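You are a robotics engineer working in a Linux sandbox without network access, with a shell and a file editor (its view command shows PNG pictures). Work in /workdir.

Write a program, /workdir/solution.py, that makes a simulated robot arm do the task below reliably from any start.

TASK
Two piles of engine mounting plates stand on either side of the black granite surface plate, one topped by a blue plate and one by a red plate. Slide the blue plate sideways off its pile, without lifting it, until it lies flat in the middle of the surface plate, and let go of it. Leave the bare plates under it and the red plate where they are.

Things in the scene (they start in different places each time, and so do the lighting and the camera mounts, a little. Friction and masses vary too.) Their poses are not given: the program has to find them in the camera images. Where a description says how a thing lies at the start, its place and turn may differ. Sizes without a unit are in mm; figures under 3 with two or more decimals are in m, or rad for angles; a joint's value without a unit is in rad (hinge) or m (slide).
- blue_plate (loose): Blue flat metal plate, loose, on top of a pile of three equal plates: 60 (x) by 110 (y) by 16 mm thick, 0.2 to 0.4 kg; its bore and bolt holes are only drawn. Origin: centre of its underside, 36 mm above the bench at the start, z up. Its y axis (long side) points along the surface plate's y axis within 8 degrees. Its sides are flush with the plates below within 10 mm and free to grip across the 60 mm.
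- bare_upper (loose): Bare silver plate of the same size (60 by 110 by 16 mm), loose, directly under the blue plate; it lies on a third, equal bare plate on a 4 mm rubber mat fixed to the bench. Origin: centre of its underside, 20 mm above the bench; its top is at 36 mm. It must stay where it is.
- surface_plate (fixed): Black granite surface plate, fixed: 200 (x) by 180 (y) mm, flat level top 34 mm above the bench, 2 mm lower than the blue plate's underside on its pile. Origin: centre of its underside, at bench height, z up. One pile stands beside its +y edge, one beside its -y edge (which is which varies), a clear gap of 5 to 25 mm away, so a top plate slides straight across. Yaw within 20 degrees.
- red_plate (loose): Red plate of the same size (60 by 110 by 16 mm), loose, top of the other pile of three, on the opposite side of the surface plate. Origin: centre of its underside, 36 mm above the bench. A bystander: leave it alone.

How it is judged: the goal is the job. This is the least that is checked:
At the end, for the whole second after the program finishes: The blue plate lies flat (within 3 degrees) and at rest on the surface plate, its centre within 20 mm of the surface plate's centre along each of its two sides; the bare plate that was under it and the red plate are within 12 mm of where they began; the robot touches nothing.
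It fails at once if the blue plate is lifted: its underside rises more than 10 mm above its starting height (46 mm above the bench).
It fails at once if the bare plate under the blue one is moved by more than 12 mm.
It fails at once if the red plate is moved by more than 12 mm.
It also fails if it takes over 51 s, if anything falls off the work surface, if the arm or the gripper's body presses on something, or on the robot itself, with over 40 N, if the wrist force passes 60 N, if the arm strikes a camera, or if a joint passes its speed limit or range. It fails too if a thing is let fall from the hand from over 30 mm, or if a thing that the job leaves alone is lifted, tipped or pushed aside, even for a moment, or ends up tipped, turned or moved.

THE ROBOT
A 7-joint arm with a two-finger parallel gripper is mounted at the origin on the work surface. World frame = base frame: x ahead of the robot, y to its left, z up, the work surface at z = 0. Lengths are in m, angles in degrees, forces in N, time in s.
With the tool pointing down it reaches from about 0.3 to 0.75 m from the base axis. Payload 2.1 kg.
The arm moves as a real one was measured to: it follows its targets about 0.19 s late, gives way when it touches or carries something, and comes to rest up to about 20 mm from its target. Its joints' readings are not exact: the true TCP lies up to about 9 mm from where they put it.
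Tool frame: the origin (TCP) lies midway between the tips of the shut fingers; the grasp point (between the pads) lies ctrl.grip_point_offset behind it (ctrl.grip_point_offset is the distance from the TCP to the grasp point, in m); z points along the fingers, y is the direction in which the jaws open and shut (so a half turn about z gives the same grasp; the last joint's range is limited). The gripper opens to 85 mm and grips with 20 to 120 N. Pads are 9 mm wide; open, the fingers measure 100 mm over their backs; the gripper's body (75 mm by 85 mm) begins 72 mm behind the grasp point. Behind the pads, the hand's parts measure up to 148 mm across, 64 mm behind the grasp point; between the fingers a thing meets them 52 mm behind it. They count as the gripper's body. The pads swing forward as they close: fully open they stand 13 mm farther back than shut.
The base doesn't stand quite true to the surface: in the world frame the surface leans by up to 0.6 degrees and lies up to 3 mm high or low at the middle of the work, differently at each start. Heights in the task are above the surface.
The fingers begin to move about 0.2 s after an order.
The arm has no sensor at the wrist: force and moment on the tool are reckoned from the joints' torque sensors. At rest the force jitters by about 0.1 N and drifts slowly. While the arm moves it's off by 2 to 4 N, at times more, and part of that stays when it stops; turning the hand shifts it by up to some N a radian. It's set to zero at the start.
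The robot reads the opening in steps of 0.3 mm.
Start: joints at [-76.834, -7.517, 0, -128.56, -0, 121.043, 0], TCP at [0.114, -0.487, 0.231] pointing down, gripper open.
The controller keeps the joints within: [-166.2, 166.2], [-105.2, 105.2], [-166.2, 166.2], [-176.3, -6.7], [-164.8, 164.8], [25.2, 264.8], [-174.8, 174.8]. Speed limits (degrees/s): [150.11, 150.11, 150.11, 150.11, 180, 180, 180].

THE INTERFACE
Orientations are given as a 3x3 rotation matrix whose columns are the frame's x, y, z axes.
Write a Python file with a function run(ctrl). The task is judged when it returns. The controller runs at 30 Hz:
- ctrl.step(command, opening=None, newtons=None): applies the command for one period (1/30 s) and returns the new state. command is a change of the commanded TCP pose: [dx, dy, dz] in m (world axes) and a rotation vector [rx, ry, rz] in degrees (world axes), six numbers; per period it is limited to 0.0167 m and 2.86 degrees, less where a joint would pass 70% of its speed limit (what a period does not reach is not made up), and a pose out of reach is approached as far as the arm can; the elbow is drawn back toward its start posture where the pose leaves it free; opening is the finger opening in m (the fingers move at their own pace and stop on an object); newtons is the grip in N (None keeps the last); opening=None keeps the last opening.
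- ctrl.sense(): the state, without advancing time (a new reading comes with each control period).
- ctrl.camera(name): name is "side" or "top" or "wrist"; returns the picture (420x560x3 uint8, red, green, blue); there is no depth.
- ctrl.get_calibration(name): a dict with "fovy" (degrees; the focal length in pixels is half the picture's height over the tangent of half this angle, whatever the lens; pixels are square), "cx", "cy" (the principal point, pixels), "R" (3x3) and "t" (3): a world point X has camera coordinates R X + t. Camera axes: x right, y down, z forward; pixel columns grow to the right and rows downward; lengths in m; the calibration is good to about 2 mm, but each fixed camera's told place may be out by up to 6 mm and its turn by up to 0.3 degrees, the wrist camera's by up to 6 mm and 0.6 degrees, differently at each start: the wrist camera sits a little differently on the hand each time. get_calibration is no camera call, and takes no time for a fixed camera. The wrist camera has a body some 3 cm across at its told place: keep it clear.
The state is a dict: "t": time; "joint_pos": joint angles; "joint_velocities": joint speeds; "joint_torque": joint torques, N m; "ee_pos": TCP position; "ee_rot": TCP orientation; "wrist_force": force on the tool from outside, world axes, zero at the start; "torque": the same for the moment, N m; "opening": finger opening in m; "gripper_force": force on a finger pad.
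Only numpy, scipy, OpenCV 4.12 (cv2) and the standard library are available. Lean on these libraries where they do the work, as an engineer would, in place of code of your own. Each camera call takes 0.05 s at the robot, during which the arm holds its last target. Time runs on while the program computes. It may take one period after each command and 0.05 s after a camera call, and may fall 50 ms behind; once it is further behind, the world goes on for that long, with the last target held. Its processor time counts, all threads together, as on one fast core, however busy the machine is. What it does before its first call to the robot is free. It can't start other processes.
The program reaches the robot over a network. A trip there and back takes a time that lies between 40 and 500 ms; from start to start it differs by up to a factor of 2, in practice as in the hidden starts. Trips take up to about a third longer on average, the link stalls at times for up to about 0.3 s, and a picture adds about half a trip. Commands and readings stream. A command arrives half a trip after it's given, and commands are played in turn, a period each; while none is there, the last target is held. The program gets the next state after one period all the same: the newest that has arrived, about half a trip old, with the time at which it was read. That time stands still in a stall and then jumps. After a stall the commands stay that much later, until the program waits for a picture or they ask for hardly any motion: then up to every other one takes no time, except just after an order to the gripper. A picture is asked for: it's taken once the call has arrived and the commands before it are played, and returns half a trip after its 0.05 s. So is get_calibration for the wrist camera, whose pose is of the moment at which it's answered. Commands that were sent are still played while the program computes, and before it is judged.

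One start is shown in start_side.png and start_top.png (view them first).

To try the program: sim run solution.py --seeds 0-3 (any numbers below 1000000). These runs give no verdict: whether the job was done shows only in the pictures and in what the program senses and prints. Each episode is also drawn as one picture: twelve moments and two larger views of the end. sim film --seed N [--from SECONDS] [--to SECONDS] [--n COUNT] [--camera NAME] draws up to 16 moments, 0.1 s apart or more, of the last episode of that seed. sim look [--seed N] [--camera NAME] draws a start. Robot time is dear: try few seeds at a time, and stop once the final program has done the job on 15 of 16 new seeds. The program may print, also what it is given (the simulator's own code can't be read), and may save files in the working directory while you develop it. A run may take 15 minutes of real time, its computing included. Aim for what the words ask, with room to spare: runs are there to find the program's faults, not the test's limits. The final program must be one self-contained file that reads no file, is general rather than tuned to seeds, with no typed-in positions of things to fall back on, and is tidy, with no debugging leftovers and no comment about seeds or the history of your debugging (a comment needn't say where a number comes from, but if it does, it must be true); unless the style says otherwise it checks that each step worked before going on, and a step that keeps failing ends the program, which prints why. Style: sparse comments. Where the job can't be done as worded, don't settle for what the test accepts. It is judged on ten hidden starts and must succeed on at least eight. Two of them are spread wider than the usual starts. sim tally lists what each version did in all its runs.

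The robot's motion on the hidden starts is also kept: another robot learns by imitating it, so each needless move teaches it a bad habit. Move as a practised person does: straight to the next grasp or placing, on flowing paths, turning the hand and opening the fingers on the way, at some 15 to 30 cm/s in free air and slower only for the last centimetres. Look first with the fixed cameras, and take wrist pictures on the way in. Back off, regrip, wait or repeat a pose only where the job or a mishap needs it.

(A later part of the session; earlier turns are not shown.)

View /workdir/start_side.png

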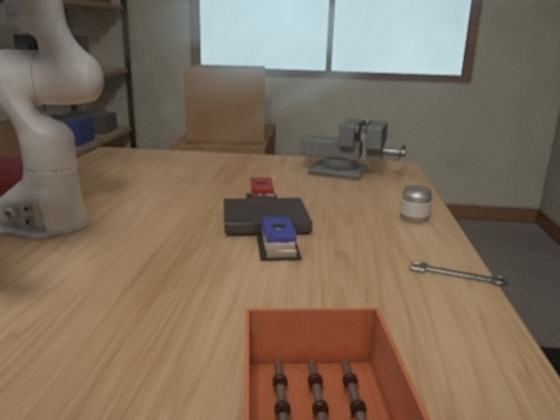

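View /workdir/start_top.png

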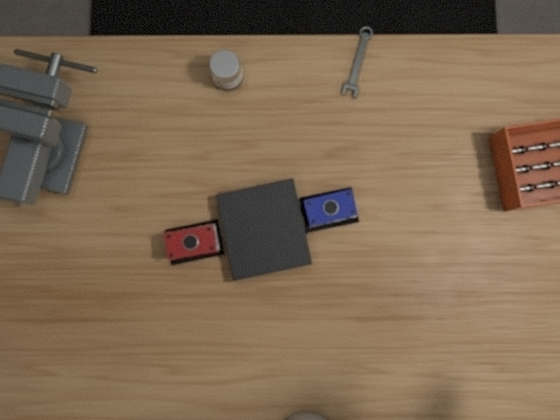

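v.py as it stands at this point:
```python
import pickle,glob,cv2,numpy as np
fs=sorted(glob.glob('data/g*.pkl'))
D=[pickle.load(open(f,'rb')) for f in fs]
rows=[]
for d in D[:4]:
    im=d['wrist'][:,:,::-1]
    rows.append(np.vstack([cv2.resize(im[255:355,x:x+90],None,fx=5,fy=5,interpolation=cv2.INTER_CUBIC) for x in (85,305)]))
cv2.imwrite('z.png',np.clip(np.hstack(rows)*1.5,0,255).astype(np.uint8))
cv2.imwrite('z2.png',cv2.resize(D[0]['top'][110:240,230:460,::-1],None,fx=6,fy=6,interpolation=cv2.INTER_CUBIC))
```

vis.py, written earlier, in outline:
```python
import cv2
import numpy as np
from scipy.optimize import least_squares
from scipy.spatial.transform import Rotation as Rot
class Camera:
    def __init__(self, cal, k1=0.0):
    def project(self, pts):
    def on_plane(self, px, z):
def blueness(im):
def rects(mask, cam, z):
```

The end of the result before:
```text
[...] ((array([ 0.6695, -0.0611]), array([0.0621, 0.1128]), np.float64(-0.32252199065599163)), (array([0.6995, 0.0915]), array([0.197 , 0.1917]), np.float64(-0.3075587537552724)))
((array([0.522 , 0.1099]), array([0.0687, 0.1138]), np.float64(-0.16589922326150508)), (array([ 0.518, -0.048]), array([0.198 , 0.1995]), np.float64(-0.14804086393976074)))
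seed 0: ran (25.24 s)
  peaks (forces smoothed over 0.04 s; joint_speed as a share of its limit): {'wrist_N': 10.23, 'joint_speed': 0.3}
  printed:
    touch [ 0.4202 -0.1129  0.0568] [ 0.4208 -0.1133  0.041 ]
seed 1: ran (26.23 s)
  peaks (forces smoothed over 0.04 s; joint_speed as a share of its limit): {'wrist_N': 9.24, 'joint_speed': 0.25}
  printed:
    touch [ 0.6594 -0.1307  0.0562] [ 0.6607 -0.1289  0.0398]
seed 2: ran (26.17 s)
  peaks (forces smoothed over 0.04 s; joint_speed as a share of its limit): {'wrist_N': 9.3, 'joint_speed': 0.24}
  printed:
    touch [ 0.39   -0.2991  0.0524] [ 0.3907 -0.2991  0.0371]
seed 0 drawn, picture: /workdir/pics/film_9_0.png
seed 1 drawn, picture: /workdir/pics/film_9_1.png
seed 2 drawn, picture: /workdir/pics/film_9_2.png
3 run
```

```bash
cd /workdir; python3 -c "import matplotlib; print(matplotlib.__version__)"; cat > v.py <<'E'
import pickle,glob,cv2,numpy as np
from scipy.spatial.transform import Rotation as Rot
np.set_printoptions(precision=1,suppress=True,linewidth=200)
fs=sorted(glob.glob('data/p*.pkl'));print(fs)
D=[pickle.load(open(f,'rb')) for f in fs]
ims=[p[1][:,:,::-1] for p in D[1]['pics'][2:]]
cv2.imwrite('z.png',np.vstack([np.hstack(ims[:3]),np.hstack([ims[3],ims[5],ims[7]])]))
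cv2.imwrite('z2.png',np.hstack([cv2.resize(d['pics'][3][1][60:340,140:380,::-1],None,fx=2.6,fy=2.6,interpolation=cv2.INTER_CUBIC) for d in D]))
for d in D[1:]:
  for p,R,s in d['log'][::8]:
    print('%.2f'%s['t'],p*1e3,(s['ee_pos']-p)*1e3,Rot.from_matrix(s['ee_rot']@R.T).as_rotvec(degrees=True),s['wrist_force'],'%.1f'%(s['opening']*1e3))
  print()
E
python3 v.py
```

View /workdir/z.png

View /workdir/z2.png

```text
['data/p39072.pkl', 'data/p42079.pkl', 'data/p66070.pkl']
0.72 [ 113.9 -486.8  229.4] [-0. -0.  0.] [0. 0. 0.] [-0.   0.   0.1] 85.4
0.99 [ 116.5 -483.6  228.8] [-2.6 -3.2  0.6] [ 0.  -0.   0.3] [ 0. -0.  0.] 85.4
1.26 [ 129.1 -468.2  226. ] [-15.3 -18.6   3.5] [ 0.  -0.   1.6] [ 0.1 -0.   0. ] 85.4
1.52 [ 155.3 -436.4  220.1] [-36.5 -46.    6.2] [0.4 0.1 4.1] [-0.5 -0.1  0.3] 85.4
1.80 [ 194.2 -389.1  211.3] [-51.5 -68.3   7.1] [1.5 0.7 6.1] [ 0.1 -0.5 -0.8] 85.4
2.07 [ 241.9 -331.   200.5] [-61.  -83.6  11.8] [1.7 0.8 7.6] [-0.4 -0.4 -1.3] 85.4
2.33 [ 292.8 -269.1  189. ] [-63.8 -88.   14.1] [1.7 0.9 8.4] [ 0.6 -0.3 -0.8] 85.4
2.60 [ 340.5 -211.   178.2] [-60.8 -81.2  14.2] [1.4 1.1 8.2] [ 1.8 -0.4 -0.8] 85.4
2.87 [ 379.4 -163.7  169.4] [-52.7 -66.1  12.6] [0.8 1.3 7.2] [ 1.6 -1.3 -0.5] 85.4
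3.13 [ 405.5 -131.9  163.5] [-42.9 -46.2  12.3] [-0.3  1.3  5.4] [ 3.2 -1.6 -1.1] 85.4
3.40 [ 418.2 -116.5  160.6] [-31.1 -23.6   6.1] [-0.6  1.1  3.3] [ 1.9 -1.  -0.4] 85.4
3.67 [ 420.8 -113.3  160. ] [-16.   -4.7   2.2] [0.  0.8 1.5] [ 2.5 -1.3 -1. ] 85.4
3.93 [ 420.8 -113.3  160. ] [-9.3  2.9 -0. ] [0.1 0.9 0.9] [ 2.5 -1.5 -1. ] 85.4
4.19 [ 420.8 -113.3  160. ] [-9.1  2.  -0. ] [0.3 1.  0.8] [ 2.4 -1.3 -0.8] 85.4
4.45 [ 420.8 -113.3  160. ] [-9.1  2.   0.2] [0.3 1.  0.8] [ 2.7 -1.2 -0.9] 85.4
5.18 [ 420.8 -113.3  160. ] [-8.9  2.5  0. ] [0.4 1.  0.8] [ 2.5 -1.5 -0.8] 85.4
5.46 [ 420.8 -113.3  151.8] [-8.8  2.6  8.1] [0.4 1.  0.8] [ 2.5 -1.6 -0.7] 85.4
5.72 [ 420.8 -113.3  128.8] [-7.5  2.  29.6] [0.3 0.9 0.8] [ 2.9 -1.8 -0.3] 85.4
6.00 [ 420.8 -113.3  111.8] [-3.6  1.1 31.5] [0.3 0.7 0.8] [ 3.5 -1.1 -0.3] 85.4
6.26 [ 420.8 -113.3  110. ] [-3.6  1.2  9.7] [0.5 0.9 0.7] [ 3.5 -1.5 -1.6] 85.4
6.53 [ 420.8 -113.3  110. ] [-3.7  1.5  0.5] [0.7 1.2 0.7] [ 3.5 -1.3 -0.5] 85.4
6.80 [ 420.8 -113.3  110. ] [-3.5  1.6  0.8] [0.7 1.2 0.7] [ 3.3 -0.9 -0.3] 85.4
7.53 [ 420.8 -113.3  108.3] [-3.3  1.7  2.8] [0.7 1.1 0.8] [ 3.4 -1.  -0.5] 85.4
7.79 [ 420.8 -113.3   96.9] [-3.3  1.5 14.3] [0.7 1.1 0.8] [ 3.5 -0.7 -0.7] 85.4
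8.07 [ 420.8 -113.3   83.7] [-2.7  1.  22.7] [0.5 0.9 0.7] [ 3.7 -0.9  0.1] 85.4
8.32 [ 420.8 -113.3   80. ] [-3.2  1.1 12. ] [0.5 0.9 0.7] [ 2.7 -1.9  0.7] 85.4
8.59 [ 420.8 -113.3   80. ] [-3.4  1.2  2. ] [0.7 1.2 0.7] [ 3.  -1.4 -0.1] 85.4
8.85 [ 420.8 -113.3   80. ] [-3.4  1.3  1.2] [0.7 1.2 0.7] [ 2.9 -1.4  0.1] 85.4
9.62 [ 420.8 -113.3   80. ] [-3.3  1.4  1.2] [0.7 1.2 0.7] [ 2.9 -1.5  0.2] 85.4
9.89 [ 420.8 -113.3   80. ] [-3.3  1.4  1.2] [0.7 1.2 0.7] [ 2.7 -1.7  0.2] 85.4
10.14 [ 420.8 -113.3   80. ] [-3.3  1.3  1.2] [0.7 1.2 0.7] [ 2.7 -1.6  0.3] 60.0
10.43 [ 420.8 -113.3   80. ] [-3.3  1.3  1.3] [0.7 1.2 0.7] [ 2.9 -1.7  0.3] 60.0
11.17 [ 420.8 -113.3   80. ] [-3.3  1.4  1.3] [0.6 1.2 0.7] [ 2.8 -1.7  0.2] 60.0
11.44 [ 420.8 -113.3   80. ] [-3.3  1.3  1.3] [0.6 1.2 0.7] [ 2.8 -1.7  0. ] 50.4
11.71 [ 420.8 -113.3   80. ] [-3.3  1.3  1.3] [0.6 1.2 0.7] [ 2.8 -1.6  0.2] 10.3
11.96 [ 420.8 -113.3   80. ] [-3.3  1.3  1.3] [0.6 1.2 0.7] [ 2.9 -1.6  0.1] 0.0
12.70 [ 420.8 -113.3   79.7] [-3.3  1.3  1.6] [0.6 1.2 0.7] [ 3.  -1.5  0.1] 0.0
12.96 [ 420.8 -113.3   77.3] [-3.3  1.3  4. ] [0.6 1.2 0.7] [ 3.  -1.5  0.2] 0.0
13.24 [ 420.8 -113.3   74.9] [-2.9  1.1  6. ] [0.6 1.1 0.7] [ 2.9 -1.6  0.2] 0.0
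13.51 [ 420.8 -113.3   72.5] [-2.6  1.   6.1] [0.6 1.1 0.7] [ 2.2 -1.4  0.3] 0.0
13.77 [ 420.8 -113.3   70.1] [-2.5  1.   6. ] [0.6 1.1 0.7] [ 2.7 -1.7 -0.2] 0.0
14.03 [ 420.8 -113.3   67.7] [-2.5  1.   6. ] [0.6 1.1 0.7] [ 2.3 -1.1  0.1] 0.0
14.31 [ 420.8 -113.3   65.3] [-2.5  1.   5.9] [0.6 1.1 0.7] [ 2.2 -1.2  0.2] 0.0
14.57 [ 420.8 -113.3   62.9] [-2.4  1.   5.9] [0.6 1.1 0.7] [ 2.3 -1.7  0.2] 0.0
14.84 [ 420.8 -113.3   60.5] [-2.4  1.   5.9] [0.6 1.1 0.7] [ 2.4 -1.7 -0.2] 0.0
15.10 [ 420.8 -113.3   58.1] [-2.4  0.9  6. ] [0.6 1.1 0.7] [ 2.5 -1.6 -0. ] 0.0
15.38 [ 420.8 -113.3   55.7] [-2.4  0.9  5.9] [0.6 1.1 0.7] [ 2.4 -2.1 -0.2] 0.0
15.63 [ 420.8 -113.3   53.3] [-2.3  0.9  6. ] [0.6 1.1 0.7] [ 2.8 -2.1 -0.4] 0.0
15.91 [ 420.8 -113.3   50.9] [-2.2  0.9  6. ] [0.6 1.1 0.7] [ 1.2 -1.1  4.4] -0.0
16.18 [ 420.8 -113.3   48.5] [-2.1  0.9  8.5] [0.6 1.1 0.7] [ 1.4 -1.1  3.2] -0.0
16.40 [ 420.8 -113.3   46.1] [-1.8  0.8 10.8] [0.6 1.  0.7] [ 0.9 -1.1  4.4] -0.0
16.70 [ 420.8 -113.3   43.7] [-1.2  0.6 13.2] [0.5 0.8 0.7] [ 0.9 -0.8  5.5] -0.0
16.97 [ 420.8 -113.3   41.3] [-0.7  0.5 15.5] [0.5 0.7 0.7] [ 0.8 -1.   6.9] -0.0
17.24 [ 420.8 -113.3   41. ] [ 0.2  0.2 15.8] [0.4 0.5 0.7] [ 0.5 -0.8  8.9] -0.0
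17.93 [ 420.8 -113.3   43.8] [ 0.7  0.  12.9] [0.4 0.4 0.6] [ 0.5 -1.3  9.2] -0.0
18.22 [ 420.8 -113.3   62.4] [ 0.7  0.1 -5.7] [0.4 0.4 0.6] [ 0.5 -1.3  9.1] -0.0
18.48 [ 420.8 -113.3   84. ] [  0.9  -0.  -27. ] [0.4 0.4 0.6] [ 1.8 -1.9  0.4] -0.0
18.76 [ 420.8 -113.3   90. ] [  2.2  -0.2 -24.1] [0.3 0.1 0.7] [ 2.3 -1.5 -1.5] 0.0
19.02 [ 420.8 -113.3   90. ] [ 3.  -0.4 -7.4] [ 0.1 -0.3  0.7] [ 3.8 -2.4 -0.6] 0.0
19.29 [ 420.8 -113.3   90. ] [ 3.2 -0.5 -5. ] [ 0.1 -0.4  0.7] [ 3.9 -2.  -1. ] 22.2
19.53 [ 420.8 -113.3   90. ] [ 3.1 -0.5 -5. ] [ 0.1 -0.4  0.7] [ 3.9 -2.  -0.9] 58.5
20.27 [ 420.8 -113.3   90. ] [ 3.1 -0.5 -5. ] [ 0.1 -0.4  0.7] [ 3.9 -2.  -1. ] 84.9
20.56 [ 422.6 -108.3   90. ] [ 1.3 -5.5 -5. ] [ 0.1 -0.4  0.7] [ 4.  -2.  -0.9] 84.9
20.82 [429.3 -90.   90. ] [ -4.9 -21.9  -5. ] [ 0.1 -0.4  0.7] [ 3.7 -2.2 -0.4] 84.9
21.09 [440.4 -59.5  90. ] [-13.1 -40.8  -5. ] [ 0.1 -0.4  0.7] [ 3.3 -2.5 -0.5] 84.9
21.34 [453.2 -24.2  90. ] [-19.1 -50.8  -3.8] [ 0.  -0.5  0.7] [ 2.6 -1.1  0.2] 84.9
21.62 [464.3   6.4  90. ] [-19.  -44.7  -0.2] [-0.1 -0.8  0.8] [ 3.1 -1.6 -1.1] 84.9
21.89 [471.   24.6  90. ] [-13.9 -28.2   0.2] [ 0.1 -0.8  0.8] [ 3.4 -1.7 -0.2] 84.9
22.14 [472.8  29.6  90. ] [ -7.6 -11.1  -0.6] [ 0.3 -0.7  0.7] [ 3.1 -1.2 -0.5] 84.9
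22.42 [472.8  29.7  90. ] [-3.2 -1.2 -1.4] [ 0.3 -0.6  0.7] [ 3.1 -0.6 -0.5] 84.9
22.68 [472.8  29.7  90. ] [-2.6 -0.5 -1.6] [ 0.3 -0.6  0.8] [ 3.1 -1.1 -0.6] 84.9
22.96 [472.8  29.7  90. ] [-2.6  0.6 -1.6] [ 0.3 -0.6  0.8] [ 3.1 -0.7 -0.4] 84.9
23.22 [472.8  29.7  90. ] [-2.6  0.5 -1.6] [ 0.3 -0.6  0.8] [ 3.1 -0.8 -0.4] 84.9

0.86 [ 113.9 -486.8  229.4] [-0. -0. -0.] [ 0.  0. -0.] [-0.1 -0.  -0. ] 85.4
1.12 [ 118.5 -483.7  228.8] [-4.7 -3.1  0.6] [ 0.   0.  -0.1] [ 0.  0. -0.] 85.4
1.39 [ 141.1 -469.   226. ] [-27.1 -17.8   3.5] [ 0.   0.  -0.3] [-0.2 -0.1  0.1] 85.4
1.65 [ 187.7 -438.5  220.1] [-65.2 -44.8   7.9] [ 0.2  0.1 -0.1] [-0.5  0.1  0.4] 85.4
1.91 [ 256.9 -393.2  211.3] [-102.5  -72.2    9.6] [ 1.   0.6 -0.2] [-0.3 -0.9  0.3] 85.4
2.19 [ 342.  -337.5  200.5] [-123.2  -87.5   13.3] [ 1.3  0.9 -0.4] [-0.2 -0.  -1.3] 85.4
2.45 [ 432.6 -278.2  189. ] [-137.8  -94.2   17.5] [ 0.8  1.  -0.6] [ 0.5  0.8 -0.7] 85.4
2.72 [ 517.7 -222.5  178.2] [-141.6  -84.    20. ] [-0.2  0.8 -0.6] [ 0.2  1.7 -0.9] 85.4
2.99 [ 586.9 -177.2  169.4] [-125.9  -65.4   19.4] [-0.4  0.4 -0.5] [ 0.4  0.7 -0.1] 85.4
3.25 [ 633.5 -146.7  163.5] [-95.5 -49.1  15.2] [-0.6 -0.4 -0.1] [ 1.8  1.1 -0.8] 85.4
3.51 [ 656.  -132.   160.6] [-55.  -24.8   6.8] [-0.1 -1.2  0.4] [ 1.6  2.3 -0.8] 85.4
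3.76 [ 660.7 -128.9  160. ] [-22.8  -6.1   0.5] [ 0.3 -1.   0.8] [ 1.1  2.3 -1.9] 85.4
4.04 [ 660.7 -128.9  160. ] [-4.   1.3 -3.2] [ 0.2 -0.9  1. ] [ 0.3  2.  -0.4] 85.4
4.33 [ 660.7 -128.9  160. ] [-0.9 -2.  -3.5] [-0.5 -0.8  1. ] [-0.1  2.  -0.5] 85.4
4.58 [ 660.7 -128.9  160. ] [-0.4 -3.1 -3.9] [-0.8 -0.7  0.7] [ 0.   1.8 -1. ] 85.4
5.47 [ 660.7 -128.9  160. ] [ 0.5 -2.6 -5.1] [-1.  -0.6 -0.2] [-0.2  1.6 -0. ] 85.4
5.76 [ 660.7 -128.9  151.8] [ 0.5 -2.7  3. ] [-1.  -0.6 -0.2] [-0.2  1.7  0. ] 85.4
6.02 [ 660.7 -128.9  128.8] [ 0.2 -3.  25.3] [-1.  -0.5 -0.4] [-0.5  1.6  0.1] 85.4
6.28 [ 660.7 -128.9  111.8] [-2.6 -2.5 32.3] [-0.9  0.4 -0.6] [-1.   1.7 -0. ] 85.4
6.56 [ 660.7 -128.9  110. ] [-2.8 -2.2  9.6] [-0.8  1.  -0.6] [ 1.6  1.8 -0.5] 85.4
6.82 [ 660.7 -128.9  110. ] [-2.4 -2.3 -1.8] [-0.7  1.2 -0.6] [ 1.4  1.5 -0. ] 85.4
7.09 [ 660.7 -128.9  110. ] [-2.2 -2.1 -2.2] [-0.7  1.2 -0.6] [1.5 1.4 0.3] 85.4
7.93 [ 660.7 -128.9  108.3] [-2.1 -2.  -1. ] [-0.7  1.2 -0.6] [1.3 1.3 0.5] 85.4
8.19 [ 660.7 -128.9   96.9] [-2.1 -2.1 10.4] [-0.7  1.2 -0.6] [1.3 1.4 0.6] 85.4
8.46 [ 660.7 -128.9   83.7] [-1.9 -2.2 21.7] [-0.7  1.1 -0.6] [0.9 1.3 0.9] 85.4
8.70 [ 660.7 -128.9   80. ] [-2.3 -2.  13.6] [-0.7  1.  -0.6] [0.5 0.9 0.6] 85.4
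8.99 [ 660.7 -128.9   80. ] [-2.4 -2.   0.3] [-0.7  1.1 -0.6] [ 0.3  1.5 -0. ] 85.4
9.27 [ 660.7 -128.9   80. ] [-2.3 -2.  -0.8] [-0.7  1.1 -0.6] [0.6 1.1 0.2] 85.4
10.10 [ 660.7 -128.9   80. ] [-2.3 -1.9 -1. ] [-0.7  1.1 -0.6] [0.4 1.1 0.4] 85.4
10.34 [ 660.7 -128.9   80. ] [-2.3 -1.9 -1. ] [-0.7  1.1 -0.6] [0.6 1.1 0.5] 85.4
10.63 [ 660.7 -128.9   80. ] [-2.3 -2.  -1. ] [-0.6  1.1 -0.6] [0.6 1.1 0.5] 60.0
10.90 [ 660.7 -128.9   80. ] [-2.3 -1.9 -1. ] [-0.6  1.1 -0.6] [0.7 1.1 0.5] 60.0
11.78 [ 660.7 -128.9   80. ] [-2.3 -1.9 -1.1] [-0.7  1.1 -0.6] [0.8 1.1 0.4] 60.0
12.05 [ 660.7 -128.9   80. ] [-2.3 -1.9 -1.1] [-0.6  1.1 -0.6] [0.7 0.9 0.4] 57.5
12.29 [ 660.7 -128.9   80. ] [-2.3 -1.9 -1.1] [-0.6  1.1 -0.6] [0.8 0.9 0.5] 21.7
12.57 [ 660.7 -128.9   80. ] [-2.3 -1.9 -1.2] [-0.6  1.1 -0.6] [0.7 0.9 0.6] 0.0
13.43 [ 660.7 -128.9   79.7] [-2.3 -1.9 -0.9] [-0.6  1.1 -0.6] [0.7 1.  0.7] 0.0
13.69 [ 660.7 -128.9   77.3] [-2.3 -1.9  1.5] [-0.7  1.1 -0.6] [0.8 1.  0.6] 0.0
13.97 [ 660.7 -128.9   74.9] [-2.2 -1.9  3.9] [-0.7  1.1 -0.6] [0.6 1.  0.4] 0.0
14.22 [ 660.7 -128.9   72.5] [-2.1 -1.9  5.1] [-0.7  1.1 -0.6] [1.1 1.2 0.5] 0.0
14.48 [ 660.7 -128.9   70.1] [-2.1 -1.9  4.7] [-0.6  1.1 -0.6] [0.2 1.1 0.1] 0.0
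14.76 [ 660.7 -128.9   67.7] [-2.1 -1.9  4.6] [-0.6  1.1 -0.6] [0.6 1.5 0.2] 0.0
15.02 [ 660.7 -128.9   65.3] [-2.  -1.9  4.8] [-0.6  1.1 -0.6] [0.5 1.1 0.3] 0.0
15.29 [ 660.7 -128.9   62.9] [-2.  -1.9  4.7] [-0.6  1.1 -0.6] [ 0.4  1.1 -0. ] 0.0
15.53 [ 660.7 -128.9   60.5] [-2.  -1.8  4.9] [-0.6  1.1 -0.6] [ 0.6  0.9 -0.1] 0.0
15.82 [ 660.7 -128.9   58.1] [-2.  -1.8  4.8] [-0.6  1.1 -0.6] [ 0.2  1.  -0.5] 0.0
16.09 [ 660.7 -128.9   55.7] [-2.  -1.8  4.9] [-0.6  1.1 -0.6] [-0.4  0.5 -0.1] 0.0
16.36 [ 660.7 -128.9   53.3] [-2.  -1.8  4.9] [-0.6  1.1 -0.6] [-0.4  0.6 -0. ] 0.0
16.62 [ 660.7 -128.9   50.9] [-1.9 -1.8  5.5] [-0.6  1.1 -0.6] [-1.2  0.9  3.1] -0.0
16.88 [ 660.7 -128.9   48.5] [-1.8 -1.8  7.9] [-0.6  1.1 -0.6] [-1.2  0.8  2.7] -0.0
17.16 [ 660.7 -128.9   46.1] [-1.8 -1.8 10.2] [-0.6  1.1 -0.6] [-1.7  0.9  4.3] -0.0
17.43 [ 660.7 -128.9   43.7] [-1.9 -1.8 12.6] [-0.6  1.1 -0.6] [-2.2  1.   5.7] -0.0
17.70 [ 660.7 -128.9   41.3] [-1.6 -1.8 14.9] [-0.6  1.  -0.6] [-2.3  1.2  6.6] -0.0
17.97 [ 660.7 -128.9   39.8] [-1.2 -1.8 16.4] [-0.6  0.9 -0.6] [-2.6  1.5  8.1] -0.0
18.78 [ 660.7 -128.9   39.9] [-0.9 -1.8 16.2] [-0.6  0.8 -0.6] [-2.9  1.2  9.3] -0.0
19.04 [ 660.7 -128.9   50.3] [-0.9 -1.8  5.8] [-0.6  0.8 -0.6] [-2.8  1.1  9.3] -0.0
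19.32 [ 660.7 -128.9   74.1] [ -0.9  -1.8 -17.9] [-0.6  0.8 -0.6] [-2.7  1.1  8.3] -0.0
19.58 [ 660.7 -128.9   89. ] [ -0.5  -2.  -32. ] [-0.7  0.8 -0.6] [-0.7  0.5 -0.3] 0.0
19.86 [ 660.7 -128.9   90. ] [  4.9  -3.3 -17.2] [-0.9 -0.4 -0.6] [ 0.2 -0.2 -0.9] 0.0
20.11 [ 660.7 -128.9   90. ] [ 5.8 -3.4 -6.3] [-1.  -0.7 -0.6] [ 0.2  0.3 -0.4] 0.0
20.38 [ 660.7 -128.9   90. ] [ 5.6 -3.4 -6.2] [-1.  -0.7 -0.6] [ 0.3  0.3 -0.7] 34.8
20.64 [ 660.7 -128.9   90. ] [ 5.6 -3.4 -6.2] [-1.  -0.7 -0.6] [ 0.2  0.3 -0.6] 73.3
21.47 [ 660.3 -127.6   90. ] [ 6.  -4.7 -6.2] [-1.  -0.7 -0.6] [ 0.2  0.1 -0.8] 84.9
21.74 [ 656.5 -115.8   90. ] [  9.8 -16.4  -6.2] [-1.  -0.7 -0.6] [ 0.1  0.1 -0.8] 84.9
21.99 [648.1 -89.2  90. ] [ 19.  -38.8  -6.3] [-0.9 -0.7 -0.3] [-0.  -0.3 -0.9] 84.9
22.26 [636.6 -53.   90. ] [ 27.5 -58.6  -8.3] [-0.7 -0.3  0.8] [ 1.3 -0.1 -0.1] 84.9
22.54 [625.1 -16.8  90. ] [ 26.7 -61.2  -7.8] [-0.6  0.7  1.1] [1.1 0.9 0.5] 84.9
22.80 [616.6   9.7  90. ] [ 22.3 -48.6  -6.2] [-0.4  1.1  1.1] [1.5 1.3 0.3] 84.9
23.07 [612.9  21.6  90. ] [ 14.1 -26.1  -6. ] [-0.3  1.2  1.1] [0.3 2.6 0.9] 84.9
23.33 [612.5  22.9  90. ] [ 6.5 -7.3 -5.7] [-0.3  1.3  1. ] [1.1 1.2 0.3] 84.9
23.61 [612.5  22.9  90. ] [ 3.4 -2.1 -5.4] [-0.3  1.3  1. ] [1.5 1.5 0. ] 84.9
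23.86 [612.5  22.9  90. ] [ 3.2 -2.1 -5.5] [-0.3  1.3  1. ] [ 1.6  1.3 -0. ] 84.9
24.13 [612.5  22.9  90. ] [ 3.2 -2.1 -5.5] [-0.3  1.3  1. ] [ 1.7  1.3 -0. ] 84.9

Traceback (most recent call last):
  File "<string>", line 1, in <module>
    import matplotlib; print(matplotlib.__version__)
    ^^^^^^^^^^^^^^^^^
ModuleNotFoundError: No module named 'matplotlib'
```

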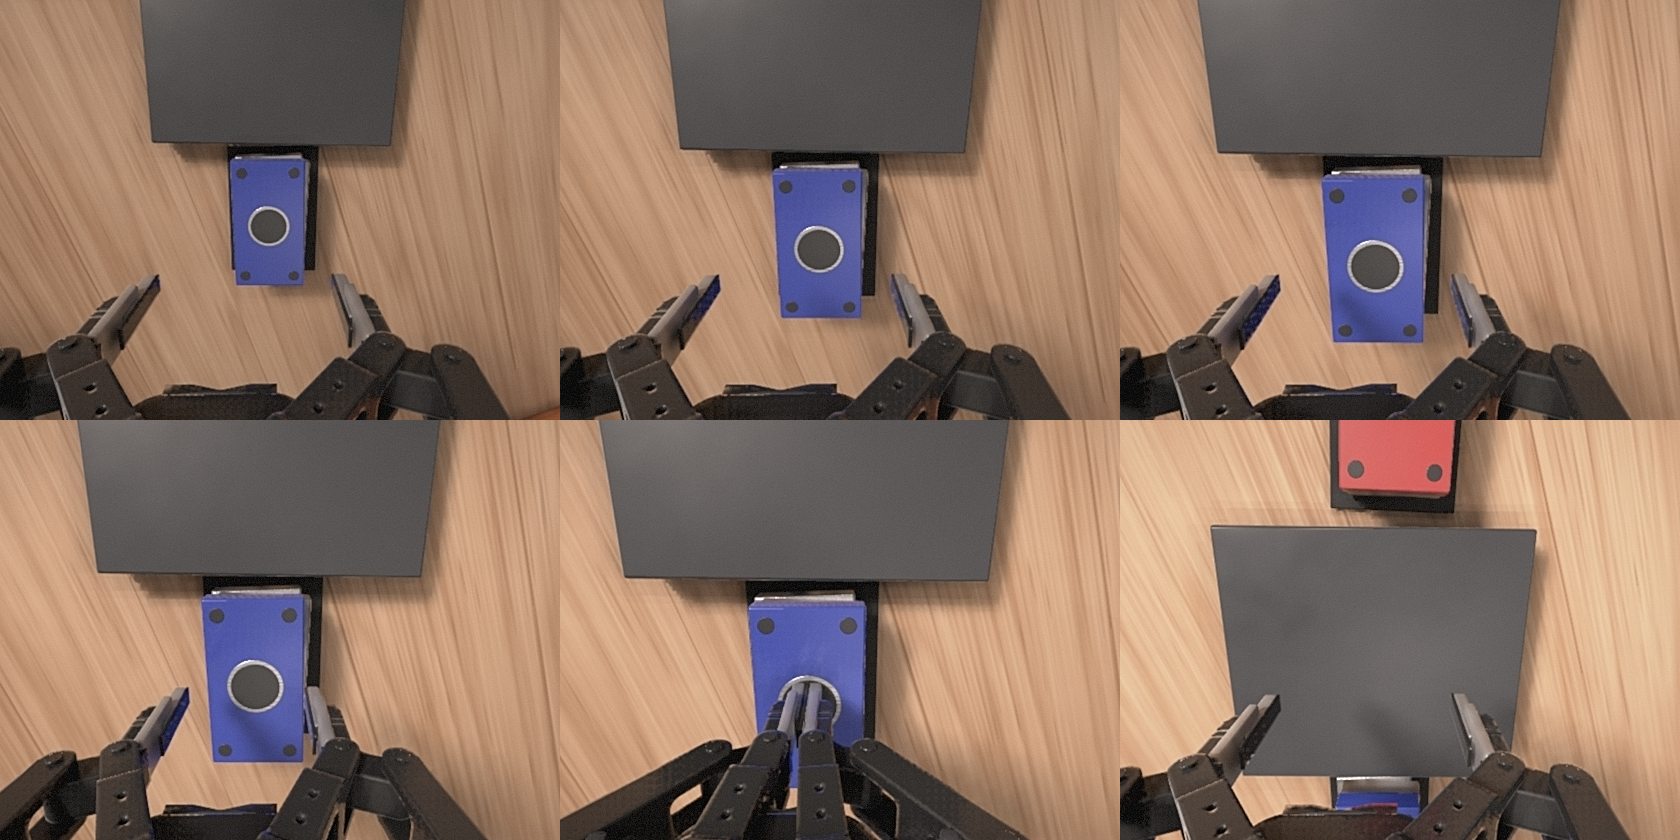

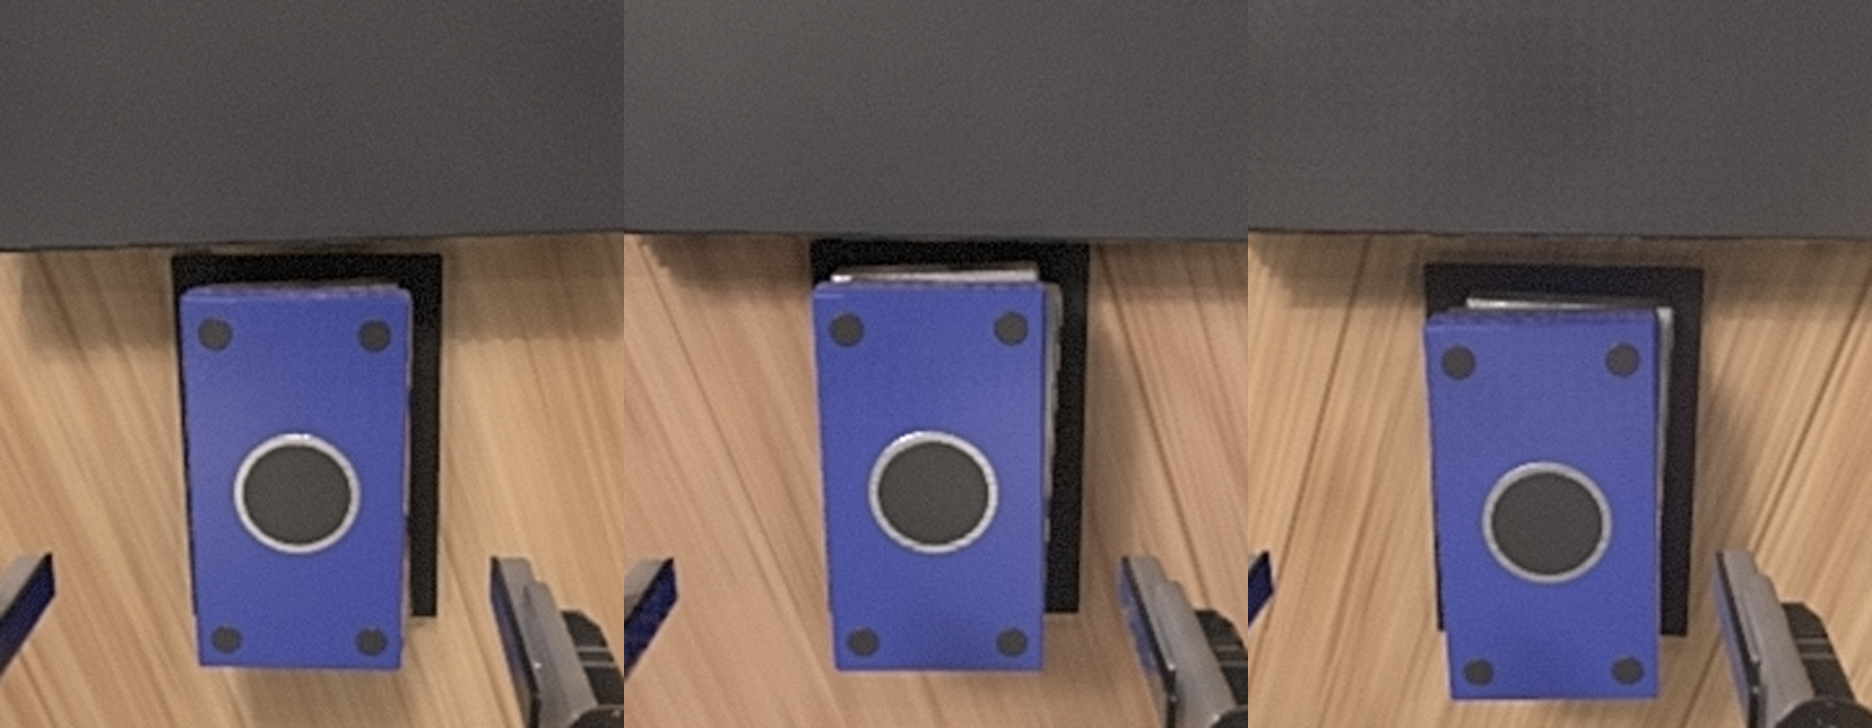

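```bash
cd /workdir; cat > cal.py <<'E'
import pickle,glob
from vis import *
from scipy.ndimage import map_coordinates, gaussian_filter1d
np.set_printoptions(precision=2,suppress=True,linewidth=200)
def edge(feat,pts,nrm,reach):
    s=np.arange(-reach,reach+.01,.25)
    g=pts[:,None]+nrm[:,None]*s[None,:,None]
    v=gaussian_filter1d(map_coordinates(feat,[g[...,1],g[...,0]],order=1,mode='nearest'),3,order=1,axis=1,mode='nearest')
    i=np.clip(v.argmax(1),1,len(s)-2); k=np.arange(len(i)); a,b,c=v[k,i-1],v[k,i],v[k,i+1]
    off=s[i]+.25*np.clip(.5*(a-c)/np.minimum(a-2*b+c,-1e-9),-1,1)
    return pts+nrm*off[:,None], b
def holes(im):
    b=cv2.GaussianBlur(blueness(im),(0,0),.7)
    cs,h=cv2.findContours((b>.22).astype(np.uint8),cv2.RETR_CCOMP,cv2.CHAIN_APPROX_NONE)
    top=max(range(len(cs)),key=lambda i:cv2.contourArea(cs[i]))
    out=[]
    ch=im[...,2].astype(np.float32)-im[...,:2].mean(2)
    for c,hh in zip(cs,h[0]):
        if hh[3]==top and cv2.contourArea(c)>25:
            ctr,ax,_=cv2.fitEllipse(c); r=np.mean(ax)/2; ctr=np.array(ctr)
            a=np.linspace(0,2*np.pi,40,endpoint=False); n=np.c_[np.cos(a),np.sin(a)]
            p,_=edge(ch if r>12 else im[...,2].astype(np.float32),ctr+n*r,n,2.5)
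            e=cv2.fitEllipse(p.astype(np.float32)); out.append((*e[0],r))
    return np.array(out)
if __name__=="__main__":
  for f in sorted(glob.glob('data/p*.pkl')):
    D=pickle.load(open(f,'rb'))
    for k in (2,3,4):
        n,im,cal,s,s2=D['pics'][k]; H=holes(im); H=H[np.argsort(H[:,2])][:4,:2]; c=H.mean(0)
        sg=np.sign(H-c); M,_=cv2.findHomography(sg,H)
        P=lambda q:cv2.perspectiveTransform(np.array(q,float)[None],M)[0]
        Pi=lambda q:cv2.perspectiveTransform(np.array(q,float)[None],np.linalg.inv(M))[0]
        ch=im[...,2].astype(np.float32)-im[...,:2].mean(2); u=np.linspace(-1,1,30); r=[]
        for q,nn,ax in ((np.c_[u*0-1.4,u],[1,0],0),(np.c_[u*0+1.4,u],[-1,0],0),(np.c_[u,u*0+1.2],[0,-1],1),(np.c_[u,u*0-1.2],[0,1],1)):
            p,_=edge(ch,P(q),np.tile(nn,(30,1)).astype(float),5); r.append(np.median(Pi(p)[:,ax]))
        print(f,k,np.array([30,30,55,55])/np.array(r))
E
python3 cal.py
```

```text
data/p39072.pkl 2 [-20.8   21.53  45.8  -43.71]
data/p39072.pkl 3 [-20.93  21.37  45.86 -43.88]
data/p39072.pkl 4 [-21.39  21.38  45.87 -44.08]
data/p42079.pkl 2 [-20.64  21.31  45.67 -44.19]
data/p42079.pkl 3 [-21.21  21.27  45.87 -44.09]
data/p42079.pkl 4 [-21.33  21.32  45.95 -44.29]
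data/p66070.pkl 2 [-20.69  21.25  45.87 -43.73]
data/p66070.pkl 3 [-21.11  21.46  45.89 -43.8 ]
data/p66070.pkl 4 [-21.35  21.46  45.89 -44.03]
```

```bash
cd /workdir; cat > cal2.py <<'E'
from cal import *
def handeye(cal,s):
    R=cal['R']@s['ee_rot']; t=cal['R']@s['ee_pos']+cal['t']; return dict(cal,R=R,t=t)
def moved(cam,q):
    import copy; c=copy.copy(cam); d=Rot.from_rotvec(q[3:]).as_matrix(); c.R=d@cam.R; c.t=d@cam.t+q[:3]; return c
def padmodel(op,back=.013,hw=.0045):
    A=[];B=[]
    for sg in (1,-1):
        y=sg*op/2
        for a,b,n in (((-hw*.7,y,-back),(hw*.7,y,-back),8),((hw,y,-back-.002),(hw,y,-back-.028),14),((-hw,y+sg*.0005,-back),(-hw,y+sg*.001,-back),3)):
            A.append(np.linspace(a,b,n)); B.append(np.tile(np.subtract(b,a)/np.linalg.norm(np.subtract(b,a)),(n,1)))
    return np.vstack(A),np.vstack(B)
def fitpads(im,cam,op,show=None):
    P,T=padmodel(op); g=np.log(im[...,0].astype(np.float32)+20); g=im[...,0].astype(np.float32)
    px=cam.project(P); t=cam.project(P+T*1e-3)-px; n=t[:,::-1]*[1,-1]; n/=np.linalg.norm(n,axis=1)[:,None]
    inside=cam.project(np.c_[P[:,0]*0,P[:,1],P[:,2]-.005]); n*=np.sign(((px-inside)*n).sum(1))[:,None]
    sh=np.mgrid[-22:23,-22:23].reshape(2,-1).T; start=px.copy()
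    for m in (P[:,1]>0,P[:,1]<0):
        q=px[m][None]+sh[:,None]
        sm=lambda q:map_coordinates(g,[q[...,1],q[...,0]],order=1)
        sc=np.clip(sm(q+1.2*n[m])-sm(q-1.2*n[m]),-60,60).sum(1); start[m]+=sh[sc.argmax()]
    q=np.zeros(6)
    for it in range(2):
        e,w=edge(g,start,n,2.5)
        r=least_squares(lambda q:np.r_[((moved(cam,q).project(P)-e)*n).sum(1)/.3,q[:3]/.004,q[3:]/.005],q,loss='soft_l1',x_scale=.003); q=r.x
        start=moved(cam,q).project(P)
    if show is not None:
        z=cv2.resize(im[250:360,90:380,::-1],None,fx=6,fy=6,interpolation=cv2.INTER_CUBIC)
        for p in start: cv2.circle(z,tuple(((p-[90,250]+.5)*6).astype(int)),2,(0,255,0),-1)
        show.append(z)
    return moved(cam,q),q,r.fun[:-6]*.3
def pnp(im,cam,a=.021,b=.046):
    H=holes(im); H=H[np.argsort(H[:,2])][:4,:2]; sg=np.sign(H-H.mean(0))
    X=np.c_[sg[:,1]*b,-sg[:,0]*a,np.zeros(4)]
    r=least_squares(lambda q:np.r_[(cam.project(Rot.from_rotvec(q[3:]).apply(X)+q[:3])-H).ravel()/.1,q[3:5]/.02],[0,0,.05,0,0,0],x_scale=.01)
    return r.x,r.fun[:8]*.1
if __name__=="__main__":
  show=[]
  for f in sorted(glob.glob('data/p*.pkl')):
    D=pickle.load(open(f,'rb'))
    n,im,cal,s,s2=D['pics'][1]; cam0=Camera(handeye(cal,s2))
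    cam,q,res=fitpads(im,cam0,s['opening'],show); print(f,q[:3]*1e3,np.degrees(q[3:]),res.std()); print(res)
    print('touch',D['pics'][7][4]['ee_pos']*1e3)
    for k in (2,3,4,8):
        n,im,cal,s,s2=D['pics'][k]
        for a in (.021,.0214):
          x,r=pnp(im,cam,a); print(k,a,(s2['ee_pos']+s2['ee_rot']@x[:3])*1e3,'tilt',(Rot.from_matrix(s2['ee_rot'])*Rot.from_rotvec(x[3:])).apply([0,0,-1])[:2]*57.3,'res %.2f'%r.std(), 'ee',s2['ee_pos']*1e3)
  cv2.imwrite('z.png',np.vstack(show[:2]))
E
python3 cal2.py
```

View /workdir/z.png

```text
data/p39072.pkl [0.12 0.92 0.99] [-0.98  0.17  0.48] 0.20933468874908817
[ 0.13  0.12 -0.21 -0.35 -0.31 -0.21 -0.26 -0.23  0.14  0.23  0.3   0.17  0.14  0.23  0.03 -0.22 -0.17 -0.    0.26  0.38 -0.02  0.08  0.26  0.41  0.56 -0.27  0.06 -0.09  0.16 -0.4  -0.17 -0.27 -0.12
  0.21  0.11  0.21  0.04  0.02  0.07  0.08  0.04 -0.   -0.04  0.18  0.03  0.09 -0.06  0.02  0.17  0.29]
touch [ 390.68 -299.58   52.32]
2 0.021 [ 383.1  -308.53   49.49] tilt [-0.46 -3.22] res 0.21 ee [ 383.85 -293.45  159.94]
2 0.0214 [ 382.51 -309.52   45.27] tilt [-0.06 -1.09] res 0.10 ee [ 383.85 -293.45  159.94]
3 0.021 [ 383.42 -308.52   49.45] tilt [-0.32 -2.65] res 0.18 ee [ 388.85 -297.06  109.85]
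3 0.0214 [ 382.77 -309.41   46.07] tilt [-0.11 -0.8 ] res 0.03 ee [ 388.85 -297.06  109.85]
4 0.021 [ 383.74 -308.33   49.88] tilt [-0.56 -2.53] res 0.22 ee [ 388.75 -297.33   80.59]
4 0.0214 [ 383.1  -309.21   46.94] tilt [-0.41 -0.89] res 0.05 ee [ 388.75 -297.33   80.59]
8 0.021 [ 385.38 -309.41   49.85] tilt [-0.53 -2.57] res 0.18 ee [ 393.8  -302.16   84.96]
8 0.0214 [ 384.75 -310.3    46.85] tilt [-0.34 -0.91] res 0.03 ee [ 393.8  -302.16   84.96]
data/p42079.pkl [ 2.25  0.39 -2.05] [-0.99 -0.38 -0.05] 0.2561949054556517
[ 0.04  0.14 -0.26 -0.37 -0.32 -0.06 -0.24 -0.48  0.02  0.2   0.24  0.33  0.28  0.35 -0.    0.24  0.09  0.2   0.13  0.04 -0.19 -0.26  0.41  0.62  0.85 -0.3  -0.19 -0.13  0.06 -0.23 -0.31 -0.3  -0.25
  0.14  0.08  0.16  0.3   0.12  0.1   0.02  0.18  0.06  0.11 -0.05  0.26  0.13 -0.02  0.13  0.2   0.26]
touch [ 421.53 -113.29   56.78]
2 0.021 [ 415.43 -123.52   53.03] tilt [-0.61 -2.73] res 0.18 ee [ 411.92 -110.89  160.04]
2 0.0214 [ 414.94 -124.47   48.98] tilt [-0.18 -0.59] res 0.05 ee [ 411.92 -110.89  160.04]
3 0.021 [ 415.82 -123.29   53.5 ] tilt [-0.37 -2.44] res 0.20 ee [ 417.46 -111.71  111.1 ]
3 0.0214 [ 415.24 -124.19   50.2 ] tilt [-0.13 -0.61] res 0.05 ee [ 417.46 -111.71  111.1 ]
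4 0.021 [ 416.01 -122.79   53.94] tilt [-0.36 -2.47] res 0.19 ee [ 417.46 -111.96   81.22]
4 0.0214 [ 415.43 -123.67   51.09] tilt [-0.17 -0.87] res 0.01 ee [ 417.46 -111.96   81.22]
8 0.021 [ 419.11 -123.47   53.99] tilt [-0.62 -2.41] res 0.17 ee [ 423.91 -113.8    85.01]
8 0.0214 [ 418.55 -124.37   51.06] tilt [-0.38 -0.78] res 0.01 ee [ 423.91 -113.8    85.01]
data/p66070.pkl [-4.44  1.51 -1.66] [-0.29 -0.03  0.04] 0.2445440593391856
[-0.13 -0.03 -0.18 -0.24 -0.03 -0.13 -0.13 -0.16  0.14  0.05  0.13  0.33  0.33  0.19  0.08  0.13  0.18 -0.06 -0.01  0.11 -0.02 -0.16  0.48  0.64  0.84 -0.14  0.25  0.28  0.65  0.31 -0.14 -0.21 -0.48
 -0.2  -0.18  0.06 -0.06 -0.31 -0.    0.14 -0.06  0.08  0.02  0.04  0.06  0.1   0.01 -0.08 -0.08  0.04]
touch [ 659.81 -130.73   56.12]
2 0.021 [ 669.94 -150.55   53.51] tilt [ 1.24 -1.08] res 0.19 ee [ 661.25 -131.51  154.87]
2 0.0214 [ 670.09 -151.88   49.48] tilt [0.25 0.71] res 0.06 ee [ 661.25 -131.51  154.87]
3 0.021 [ 669.91 -149.67   53.64] tilt [ 1.19 -0.77] res 0.18 ee [ 658.59 -130.93  107.28]
3 0.0214 [ 670.01 -150.97   50.35] tilt [0.28 0.71] res 0.03 ee [ 658.59 -130.93  107.28]
4 0.021 [ 670.01 -148.97   54.04] tilt [ 1.13 -0.71] res 0.21 ee [ 658.43 -130.83   79.05]
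4 0.0214 [ 670.11 -150.26   51.17] tilt [0.33 0.59] res 0.04 ee [ 658.43 -130.83   79.05]
8 0.021 [ 671.04 -149.18   54.06] tilt [ 1.07 -0.67] res 0.19 ee [ 666.32 -132.34   83.8 ]
8 0.0214 [ 671.12 -150.45   51.14] tilt [0.24 0.65] res 0.02 ee [ 666.32 -132.34   83.8 ]
```

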